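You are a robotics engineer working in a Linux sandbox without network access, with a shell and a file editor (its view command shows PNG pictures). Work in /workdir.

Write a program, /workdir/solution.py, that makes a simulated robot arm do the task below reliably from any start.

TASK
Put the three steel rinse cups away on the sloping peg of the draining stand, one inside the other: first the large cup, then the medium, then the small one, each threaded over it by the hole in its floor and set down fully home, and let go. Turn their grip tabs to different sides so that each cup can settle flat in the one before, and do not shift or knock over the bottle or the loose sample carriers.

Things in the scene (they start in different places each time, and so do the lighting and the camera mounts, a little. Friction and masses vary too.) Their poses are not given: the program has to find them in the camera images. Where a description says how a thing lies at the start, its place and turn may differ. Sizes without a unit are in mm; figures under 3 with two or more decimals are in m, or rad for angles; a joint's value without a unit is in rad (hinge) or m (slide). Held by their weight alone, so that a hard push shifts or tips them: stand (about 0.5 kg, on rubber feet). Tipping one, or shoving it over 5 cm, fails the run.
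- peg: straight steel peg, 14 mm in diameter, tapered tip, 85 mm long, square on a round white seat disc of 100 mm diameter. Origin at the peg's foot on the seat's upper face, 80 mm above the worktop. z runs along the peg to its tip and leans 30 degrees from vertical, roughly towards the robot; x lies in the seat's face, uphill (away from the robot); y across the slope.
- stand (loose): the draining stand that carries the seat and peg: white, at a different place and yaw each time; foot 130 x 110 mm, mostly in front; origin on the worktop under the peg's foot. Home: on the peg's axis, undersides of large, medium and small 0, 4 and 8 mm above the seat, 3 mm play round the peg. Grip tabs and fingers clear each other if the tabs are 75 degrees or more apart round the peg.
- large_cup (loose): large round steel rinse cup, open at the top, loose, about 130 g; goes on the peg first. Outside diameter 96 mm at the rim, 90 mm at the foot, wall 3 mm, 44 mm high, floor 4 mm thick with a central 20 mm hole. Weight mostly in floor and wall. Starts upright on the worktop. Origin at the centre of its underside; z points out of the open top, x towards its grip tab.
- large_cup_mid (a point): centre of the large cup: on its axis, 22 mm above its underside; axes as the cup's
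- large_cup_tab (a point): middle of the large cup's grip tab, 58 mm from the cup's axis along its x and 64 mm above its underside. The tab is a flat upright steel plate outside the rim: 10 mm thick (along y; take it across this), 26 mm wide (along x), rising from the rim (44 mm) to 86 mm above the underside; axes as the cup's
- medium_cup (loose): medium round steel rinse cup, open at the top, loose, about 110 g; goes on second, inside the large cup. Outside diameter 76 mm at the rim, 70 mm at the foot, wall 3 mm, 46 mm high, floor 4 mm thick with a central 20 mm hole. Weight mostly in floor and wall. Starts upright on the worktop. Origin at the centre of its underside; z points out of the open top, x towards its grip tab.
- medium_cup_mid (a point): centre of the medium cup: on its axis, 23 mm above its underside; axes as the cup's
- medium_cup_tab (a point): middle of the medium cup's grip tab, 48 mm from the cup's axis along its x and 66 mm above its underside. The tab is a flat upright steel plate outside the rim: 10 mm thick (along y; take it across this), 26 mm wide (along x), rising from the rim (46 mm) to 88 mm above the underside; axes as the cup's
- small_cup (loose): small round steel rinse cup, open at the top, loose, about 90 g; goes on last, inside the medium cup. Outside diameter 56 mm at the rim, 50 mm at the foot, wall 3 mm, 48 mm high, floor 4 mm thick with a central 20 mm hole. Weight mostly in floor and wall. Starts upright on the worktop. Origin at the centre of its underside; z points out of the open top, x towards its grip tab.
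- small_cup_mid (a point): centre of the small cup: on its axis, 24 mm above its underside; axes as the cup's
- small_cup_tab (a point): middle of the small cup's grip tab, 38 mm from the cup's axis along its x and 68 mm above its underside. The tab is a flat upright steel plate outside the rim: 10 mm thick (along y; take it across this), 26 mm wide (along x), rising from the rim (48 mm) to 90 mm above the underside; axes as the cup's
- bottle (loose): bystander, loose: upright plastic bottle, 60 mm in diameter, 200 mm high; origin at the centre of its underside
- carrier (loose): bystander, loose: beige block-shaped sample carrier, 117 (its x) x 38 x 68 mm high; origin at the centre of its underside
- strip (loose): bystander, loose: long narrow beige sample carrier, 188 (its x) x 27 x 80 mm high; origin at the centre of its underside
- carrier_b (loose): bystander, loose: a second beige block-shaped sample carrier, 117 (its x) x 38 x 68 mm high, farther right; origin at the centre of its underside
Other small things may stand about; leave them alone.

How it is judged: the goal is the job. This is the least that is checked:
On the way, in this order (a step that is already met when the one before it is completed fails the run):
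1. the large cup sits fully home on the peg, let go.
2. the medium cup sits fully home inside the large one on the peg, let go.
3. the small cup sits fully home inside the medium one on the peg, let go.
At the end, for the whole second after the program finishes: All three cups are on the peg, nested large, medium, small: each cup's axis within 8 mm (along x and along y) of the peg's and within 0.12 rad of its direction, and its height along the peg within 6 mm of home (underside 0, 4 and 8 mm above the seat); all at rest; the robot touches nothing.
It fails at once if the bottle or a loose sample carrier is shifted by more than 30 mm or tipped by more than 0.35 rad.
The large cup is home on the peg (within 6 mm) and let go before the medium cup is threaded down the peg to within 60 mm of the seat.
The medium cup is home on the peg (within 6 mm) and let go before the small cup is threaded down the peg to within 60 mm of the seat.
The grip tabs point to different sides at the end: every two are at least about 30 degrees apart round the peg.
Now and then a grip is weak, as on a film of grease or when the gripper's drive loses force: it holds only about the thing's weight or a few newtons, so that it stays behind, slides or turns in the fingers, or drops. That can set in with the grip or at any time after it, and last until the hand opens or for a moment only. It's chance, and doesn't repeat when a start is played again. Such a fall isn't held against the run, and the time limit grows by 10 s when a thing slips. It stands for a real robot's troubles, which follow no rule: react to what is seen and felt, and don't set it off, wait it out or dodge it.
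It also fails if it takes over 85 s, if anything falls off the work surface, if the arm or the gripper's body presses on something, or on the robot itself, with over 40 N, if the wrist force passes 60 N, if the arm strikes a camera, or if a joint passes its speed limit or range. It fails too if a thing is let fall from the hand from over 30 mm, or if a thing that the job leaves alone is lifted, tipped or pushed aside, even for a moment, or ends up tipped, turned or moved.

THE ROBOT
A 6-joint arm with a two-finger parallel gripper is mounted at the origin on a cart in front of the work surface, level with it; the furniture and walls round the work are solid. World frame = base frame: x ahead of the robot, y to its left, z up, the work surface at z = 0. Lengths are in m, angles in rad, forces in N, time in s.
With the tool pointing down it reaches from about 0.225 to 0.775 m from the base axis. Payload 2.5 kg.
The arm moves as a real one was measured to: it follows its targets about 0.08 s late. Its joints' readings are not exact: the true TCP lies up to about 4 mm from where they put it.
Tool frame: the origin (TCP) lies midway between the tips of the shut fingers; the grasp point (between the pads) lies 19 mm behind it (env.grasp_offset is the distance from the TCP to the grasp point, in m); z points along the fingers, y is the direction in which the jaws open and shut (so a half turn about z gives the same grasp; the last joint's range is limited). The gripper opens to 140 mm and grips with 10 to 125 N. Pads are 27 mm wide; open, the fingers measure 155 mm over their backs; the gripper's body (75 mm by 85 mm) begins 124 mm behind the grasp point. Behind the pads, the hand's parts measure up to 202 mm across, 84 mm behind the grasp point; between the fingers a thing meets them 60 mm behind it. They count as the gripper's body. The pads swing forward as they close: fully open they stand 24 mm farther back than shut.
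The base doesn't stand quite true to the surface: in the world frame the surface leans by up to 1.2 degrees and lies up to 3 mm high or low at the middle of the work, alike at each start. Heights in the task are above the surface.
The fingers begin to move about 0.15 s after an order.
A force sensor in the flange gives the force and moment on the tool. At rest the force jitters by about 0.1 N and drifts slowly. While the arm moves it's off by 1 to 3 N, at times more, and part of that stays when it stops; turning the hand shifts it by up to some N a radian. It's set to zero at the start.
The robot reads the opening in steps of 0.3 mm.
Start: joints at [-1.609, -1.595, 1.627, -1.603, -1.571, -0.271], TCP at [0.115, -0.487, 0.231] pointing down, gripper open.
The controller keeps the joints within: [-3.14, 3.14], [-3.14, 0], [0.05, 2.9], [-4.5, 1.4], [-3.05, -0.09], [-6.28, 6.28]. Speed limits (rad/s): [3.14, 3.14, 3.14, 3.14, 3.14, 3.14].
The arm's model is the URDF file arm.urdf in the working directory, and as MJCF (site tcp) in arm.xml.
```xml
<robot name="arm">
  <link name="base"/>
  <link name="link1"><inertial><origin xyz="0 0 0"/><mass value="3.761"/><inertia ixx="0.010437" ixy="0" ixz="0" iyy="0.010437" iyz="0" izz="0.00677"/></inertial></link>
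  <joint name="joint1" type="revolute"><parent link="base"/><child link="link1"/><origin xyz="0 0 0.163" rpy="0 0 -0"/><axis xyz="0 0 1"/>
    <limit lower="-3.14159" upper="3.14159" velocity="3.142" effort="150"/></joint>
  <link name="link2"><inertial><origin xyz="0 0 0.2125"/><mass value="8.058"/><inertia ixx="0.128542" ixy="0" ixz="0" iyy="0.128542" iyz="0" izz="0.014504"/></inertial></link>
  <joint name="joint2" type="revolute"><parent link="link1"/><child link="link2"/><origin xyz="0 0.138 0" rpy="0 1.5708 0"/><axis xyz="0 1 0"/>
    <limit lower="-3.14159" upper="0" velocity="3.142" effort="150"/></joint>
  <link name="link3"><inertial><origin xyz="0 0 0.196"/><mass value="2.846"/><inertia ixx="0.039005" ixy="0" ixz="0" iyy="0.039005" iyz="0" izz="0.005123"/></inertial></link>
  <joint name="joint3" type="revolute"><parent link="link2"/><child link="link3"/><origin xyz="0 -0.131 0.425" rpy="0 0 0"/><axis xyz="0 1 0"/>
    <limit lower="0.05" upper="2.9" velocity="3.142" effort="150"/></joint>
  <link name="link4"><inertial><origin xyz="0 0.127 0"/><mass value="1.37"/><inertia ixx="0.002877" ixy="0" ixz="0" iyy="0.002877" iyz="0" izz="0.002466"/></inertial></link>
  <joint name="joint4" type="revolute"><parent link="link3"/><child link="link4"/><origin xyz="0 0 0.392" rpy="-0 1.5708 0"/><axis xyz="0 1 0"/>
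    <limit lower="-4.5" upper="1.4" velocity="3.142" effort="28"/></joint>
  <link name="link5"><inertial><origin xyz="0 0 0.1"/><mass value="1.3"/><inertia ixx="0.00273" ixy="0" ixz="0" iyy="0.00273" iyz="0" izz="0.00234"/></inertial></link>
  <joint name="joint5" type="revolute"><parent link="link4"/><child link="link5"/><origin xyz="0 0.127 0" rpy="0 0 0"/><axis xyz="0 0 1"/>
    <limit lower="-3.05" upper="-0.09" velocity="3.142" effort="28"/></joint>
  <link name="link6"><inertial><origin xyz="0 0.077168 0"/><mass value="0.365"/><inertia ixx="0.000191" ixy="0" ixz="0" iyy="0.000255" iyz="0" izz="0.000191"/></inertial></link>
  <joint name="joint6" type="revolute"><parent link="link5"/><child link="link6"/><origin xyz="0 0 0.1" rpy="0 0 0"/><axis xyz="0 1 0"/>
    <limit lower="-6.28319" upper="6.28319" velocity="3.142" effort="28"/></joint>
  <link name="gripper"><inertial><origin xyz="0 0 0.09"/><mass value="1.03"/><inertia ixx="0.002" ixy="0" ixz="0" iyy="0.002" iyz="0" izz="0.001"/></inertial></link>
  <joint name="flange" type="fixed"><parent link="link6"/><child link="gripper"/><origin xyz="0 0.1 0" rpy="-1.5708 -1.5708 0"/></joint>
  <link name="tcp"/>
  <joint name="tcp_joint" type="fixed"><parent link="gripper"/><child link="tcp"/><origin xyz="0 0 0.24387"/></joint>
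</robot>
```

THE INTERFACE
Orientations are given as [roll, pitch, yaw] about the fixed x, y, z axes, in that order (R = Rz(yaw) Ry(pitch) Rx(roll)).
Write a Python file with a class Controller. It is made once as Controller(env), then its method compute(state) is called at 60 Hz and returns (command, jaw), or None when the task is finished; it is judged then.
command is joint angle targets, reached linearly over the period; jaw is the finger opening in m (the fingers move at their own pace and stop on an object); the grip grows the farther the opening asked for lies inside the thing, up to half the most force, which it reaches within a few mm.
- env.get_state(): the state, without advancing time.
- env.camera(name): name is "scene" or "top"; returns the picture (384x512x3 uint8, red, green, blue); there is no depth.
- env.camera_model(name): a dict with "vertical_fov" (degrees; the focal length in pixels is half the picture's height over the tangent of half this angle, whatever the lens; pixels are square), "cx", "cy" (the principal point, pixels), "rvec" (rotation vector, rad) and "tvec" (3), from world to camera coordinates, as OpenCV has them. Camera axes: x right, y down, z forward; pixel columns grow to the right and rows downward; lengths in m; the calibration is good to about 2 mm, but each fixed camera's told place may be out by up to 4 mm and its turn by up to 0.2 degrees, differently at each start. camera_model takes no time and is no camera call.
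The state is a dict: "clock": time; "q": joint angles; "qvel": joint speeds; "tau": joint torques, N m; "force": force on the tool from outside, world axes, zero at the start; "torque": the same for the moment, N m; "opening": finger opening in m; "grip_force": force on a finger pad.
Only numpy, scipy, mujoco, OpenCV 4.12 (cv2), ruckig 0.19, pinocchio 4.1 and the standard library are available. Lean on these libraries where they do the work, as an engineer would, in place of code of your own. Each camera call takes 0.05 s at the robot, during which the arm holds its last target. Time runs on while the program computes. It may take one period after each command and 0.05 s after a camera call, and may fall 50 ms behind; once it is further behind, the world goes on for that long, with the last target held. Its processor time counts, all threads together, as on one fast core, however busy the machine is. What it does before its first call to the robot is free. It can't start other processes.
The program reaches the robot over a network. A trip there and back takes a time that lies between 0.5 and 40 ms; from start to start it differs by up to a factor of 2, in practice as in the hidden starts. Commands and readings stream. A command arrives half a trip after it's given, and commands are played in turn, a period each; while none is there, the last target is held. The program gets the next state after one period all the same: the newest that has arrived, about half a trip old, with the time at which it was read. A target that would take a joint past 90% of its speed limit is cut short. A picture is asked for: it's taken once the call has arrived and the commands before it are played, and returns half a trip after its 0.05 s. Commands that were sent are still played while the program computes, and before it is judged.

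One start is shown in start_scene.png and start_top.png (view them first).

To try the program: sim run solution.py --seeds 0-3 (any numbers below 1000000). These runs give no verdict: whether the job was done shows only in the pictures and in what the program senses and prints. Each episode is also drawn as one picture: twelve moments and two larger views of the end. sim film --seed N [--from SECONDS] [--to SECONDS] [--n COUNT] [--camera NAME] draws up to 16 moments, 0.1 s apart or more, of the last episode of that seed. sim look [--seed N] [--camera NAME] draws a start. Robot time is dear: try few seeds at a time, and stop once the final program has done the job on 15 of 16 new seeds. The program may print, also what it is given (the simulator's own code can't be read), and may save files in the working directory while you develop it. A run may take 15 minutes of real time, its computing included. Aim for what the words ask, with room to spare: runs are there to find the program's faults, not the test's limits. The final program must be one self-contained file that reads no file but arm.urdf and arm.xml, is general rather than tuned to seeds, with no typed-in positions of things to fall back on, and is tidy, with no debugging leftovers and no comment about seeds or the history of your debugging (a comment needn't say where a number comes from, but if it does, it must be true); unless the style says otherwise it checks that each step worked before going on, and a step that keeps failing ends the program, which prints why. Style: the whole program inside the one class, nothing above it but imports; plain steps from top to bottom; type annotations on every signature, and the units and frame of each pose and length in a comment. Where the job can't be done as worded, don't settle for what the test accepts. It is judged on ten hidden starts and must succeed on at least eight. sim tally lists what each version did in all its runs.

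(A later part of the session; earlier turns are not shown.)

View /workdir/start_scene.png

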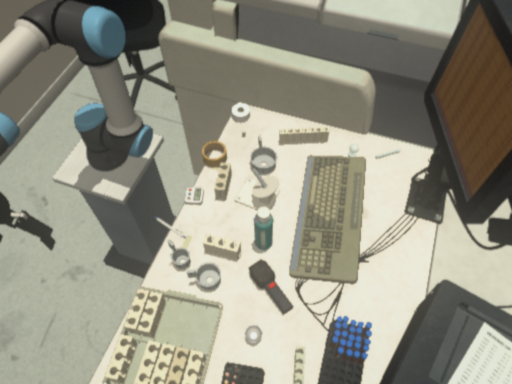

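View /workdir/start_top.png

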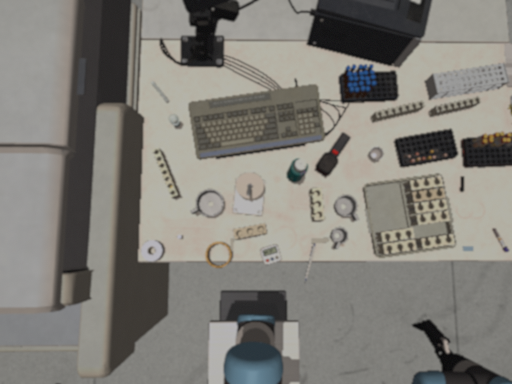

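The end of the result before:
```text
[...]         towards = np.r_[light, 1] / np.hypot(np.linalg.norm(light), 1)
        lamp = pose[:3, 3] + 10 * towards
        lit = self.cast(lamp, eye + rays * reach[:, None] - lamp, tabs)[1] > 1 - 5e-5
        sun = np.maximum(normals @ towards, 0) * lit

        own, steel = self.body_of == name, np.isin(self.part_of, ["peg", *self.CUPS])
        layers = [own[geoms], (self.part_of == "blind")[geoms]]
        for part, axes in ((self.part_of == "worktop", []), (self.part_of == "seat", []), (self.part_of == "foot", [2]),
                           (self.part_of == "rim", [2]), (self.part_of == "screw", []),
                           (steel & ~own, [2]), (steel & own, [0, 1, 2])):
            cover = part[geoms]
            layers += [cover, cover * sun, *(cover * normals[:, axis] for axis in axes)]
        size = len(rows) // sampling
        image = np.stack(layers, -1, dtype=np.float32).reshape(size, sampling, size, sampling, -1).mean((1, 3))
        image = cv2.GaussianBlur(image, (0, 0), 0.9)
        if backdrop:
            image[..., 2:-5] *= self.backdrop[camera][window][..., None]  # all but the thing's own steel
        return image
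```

View /workdir/pics/film_119_203.png

```bash
cd /workdir && sim run solution.py --seeds 204-209 | grep -v drawn
```

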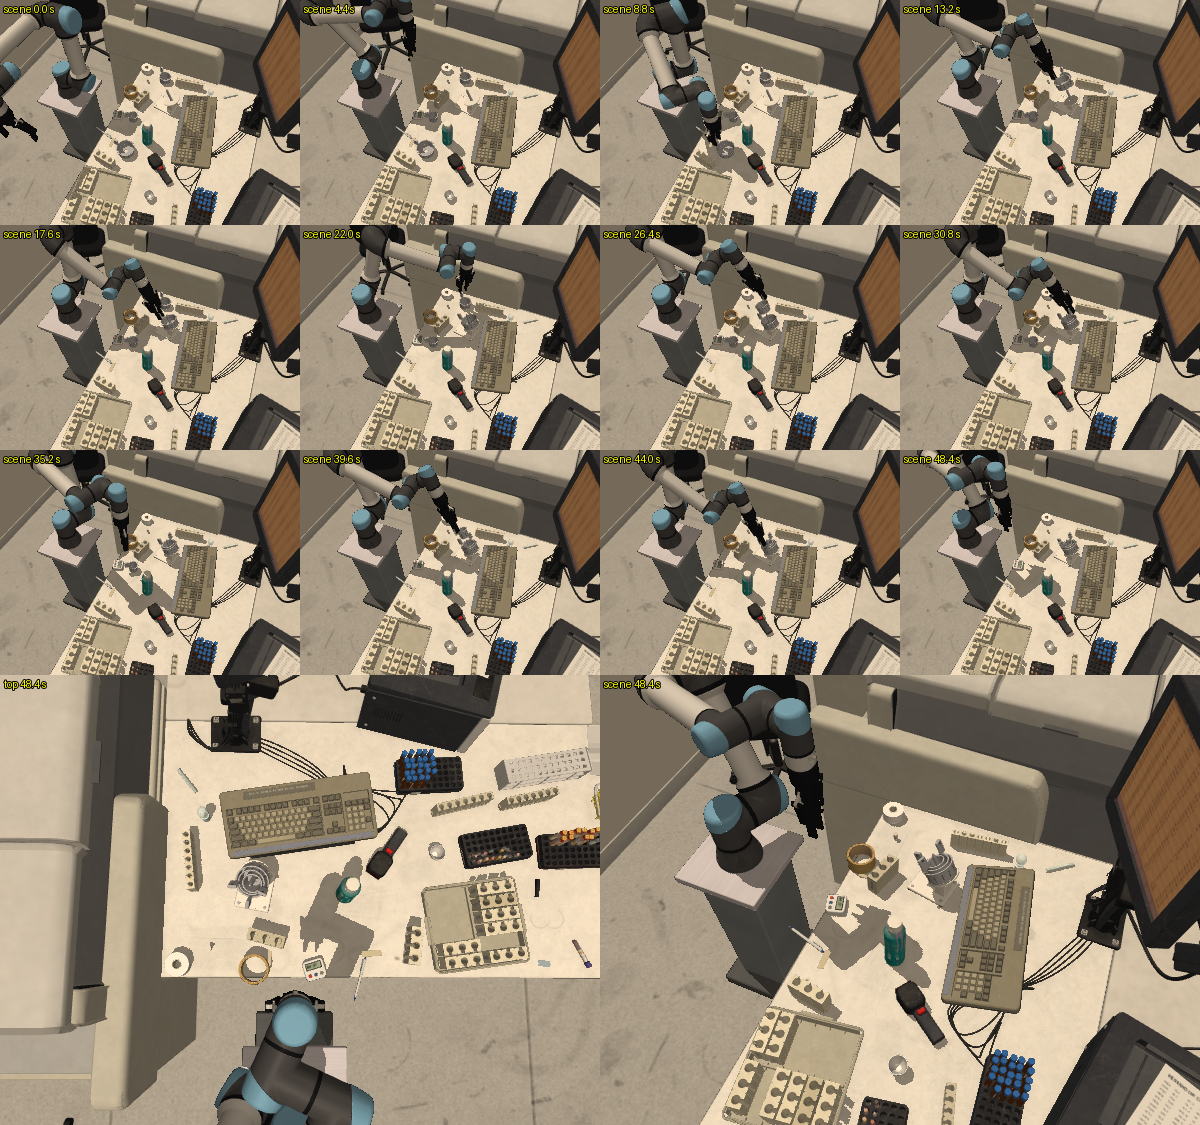

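```text
seed 204: ran (50.56 s, 6.73 s of it while the program computed)
  peaks (forces smoothed over 0.04 s; joint_speed as a share of its limit): {'wrist_N': 15.92, 'joint_speed': 0.75}
  printed:
    The large cup is home at 18.7 s.
    The medium cup is home at 34.5 s.
    The small cup is home at 48.4 s.
seed 205: ran (54.66 s, 9.84 s of it while the program computed)
  peaks (forces smoothed over 0.04 s; joint_speed as a share of its limit): {'wrist_N': 7.05, 'joint_speed': 0.75}
  printed:
    The large cup is home at 21.2 s.
    The medium cup is home at 38.0 s.
    The small cup is home at 52.4 s.
seed 206: ran (53.59 s, 7.45 s of it while the program computed)
  peaks (forces smoothed over 0.04 s; joint_speed as a share of its limit): {'wrist_N': 6.88, 'joint_speed': 0.76}
  printed:
    The large cup is home at 18.7 s.
    The medium cup is home at 34.6 s.
    The small cup stopped 86 mm short of home.
    The small cup is home at 51.3 s.
seed 207: ran (53.43 s, 9.38 s of it while the program computed)
  peaks (forces smoothed over 0.04 s; joint_speed as a share of its limit): {'wrist_N': 11.75, 'joint_speed': 0.75}
  printed:
    The large cup is home at 21.3 s.
    The medium cup is home at 37.5 s.
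    The small cup is home at 51.2 s.
seed 208: ran (53.31 s, 8.56 s of it while the program computed)
  peaks (forces smoothed over 0.04 s; joint_speed as a share of its limit): {'wrist_N': 5.49, 'joint_speed': 0.75}
  printed:
    The large cup is home at 22.1 s.
    The medium cup is home at 37.5 s.
    The small cup is home at 51.4 s.
seed 209: ran (58.72 s, 7.4 s of it while the program computed)
  peaks (forces smoothed over 0.04 s; joint_speed as a share of its limit): {'wrist_N': 6.79, 'joint_speed': 0.75}
  printed:
    The large cup has slipped out of the fingers.
    The large cup is home at 27.5 s.
    The medium cup is home at 43.8 s.
    The small cup is home at 56.9 s.
6 run
```

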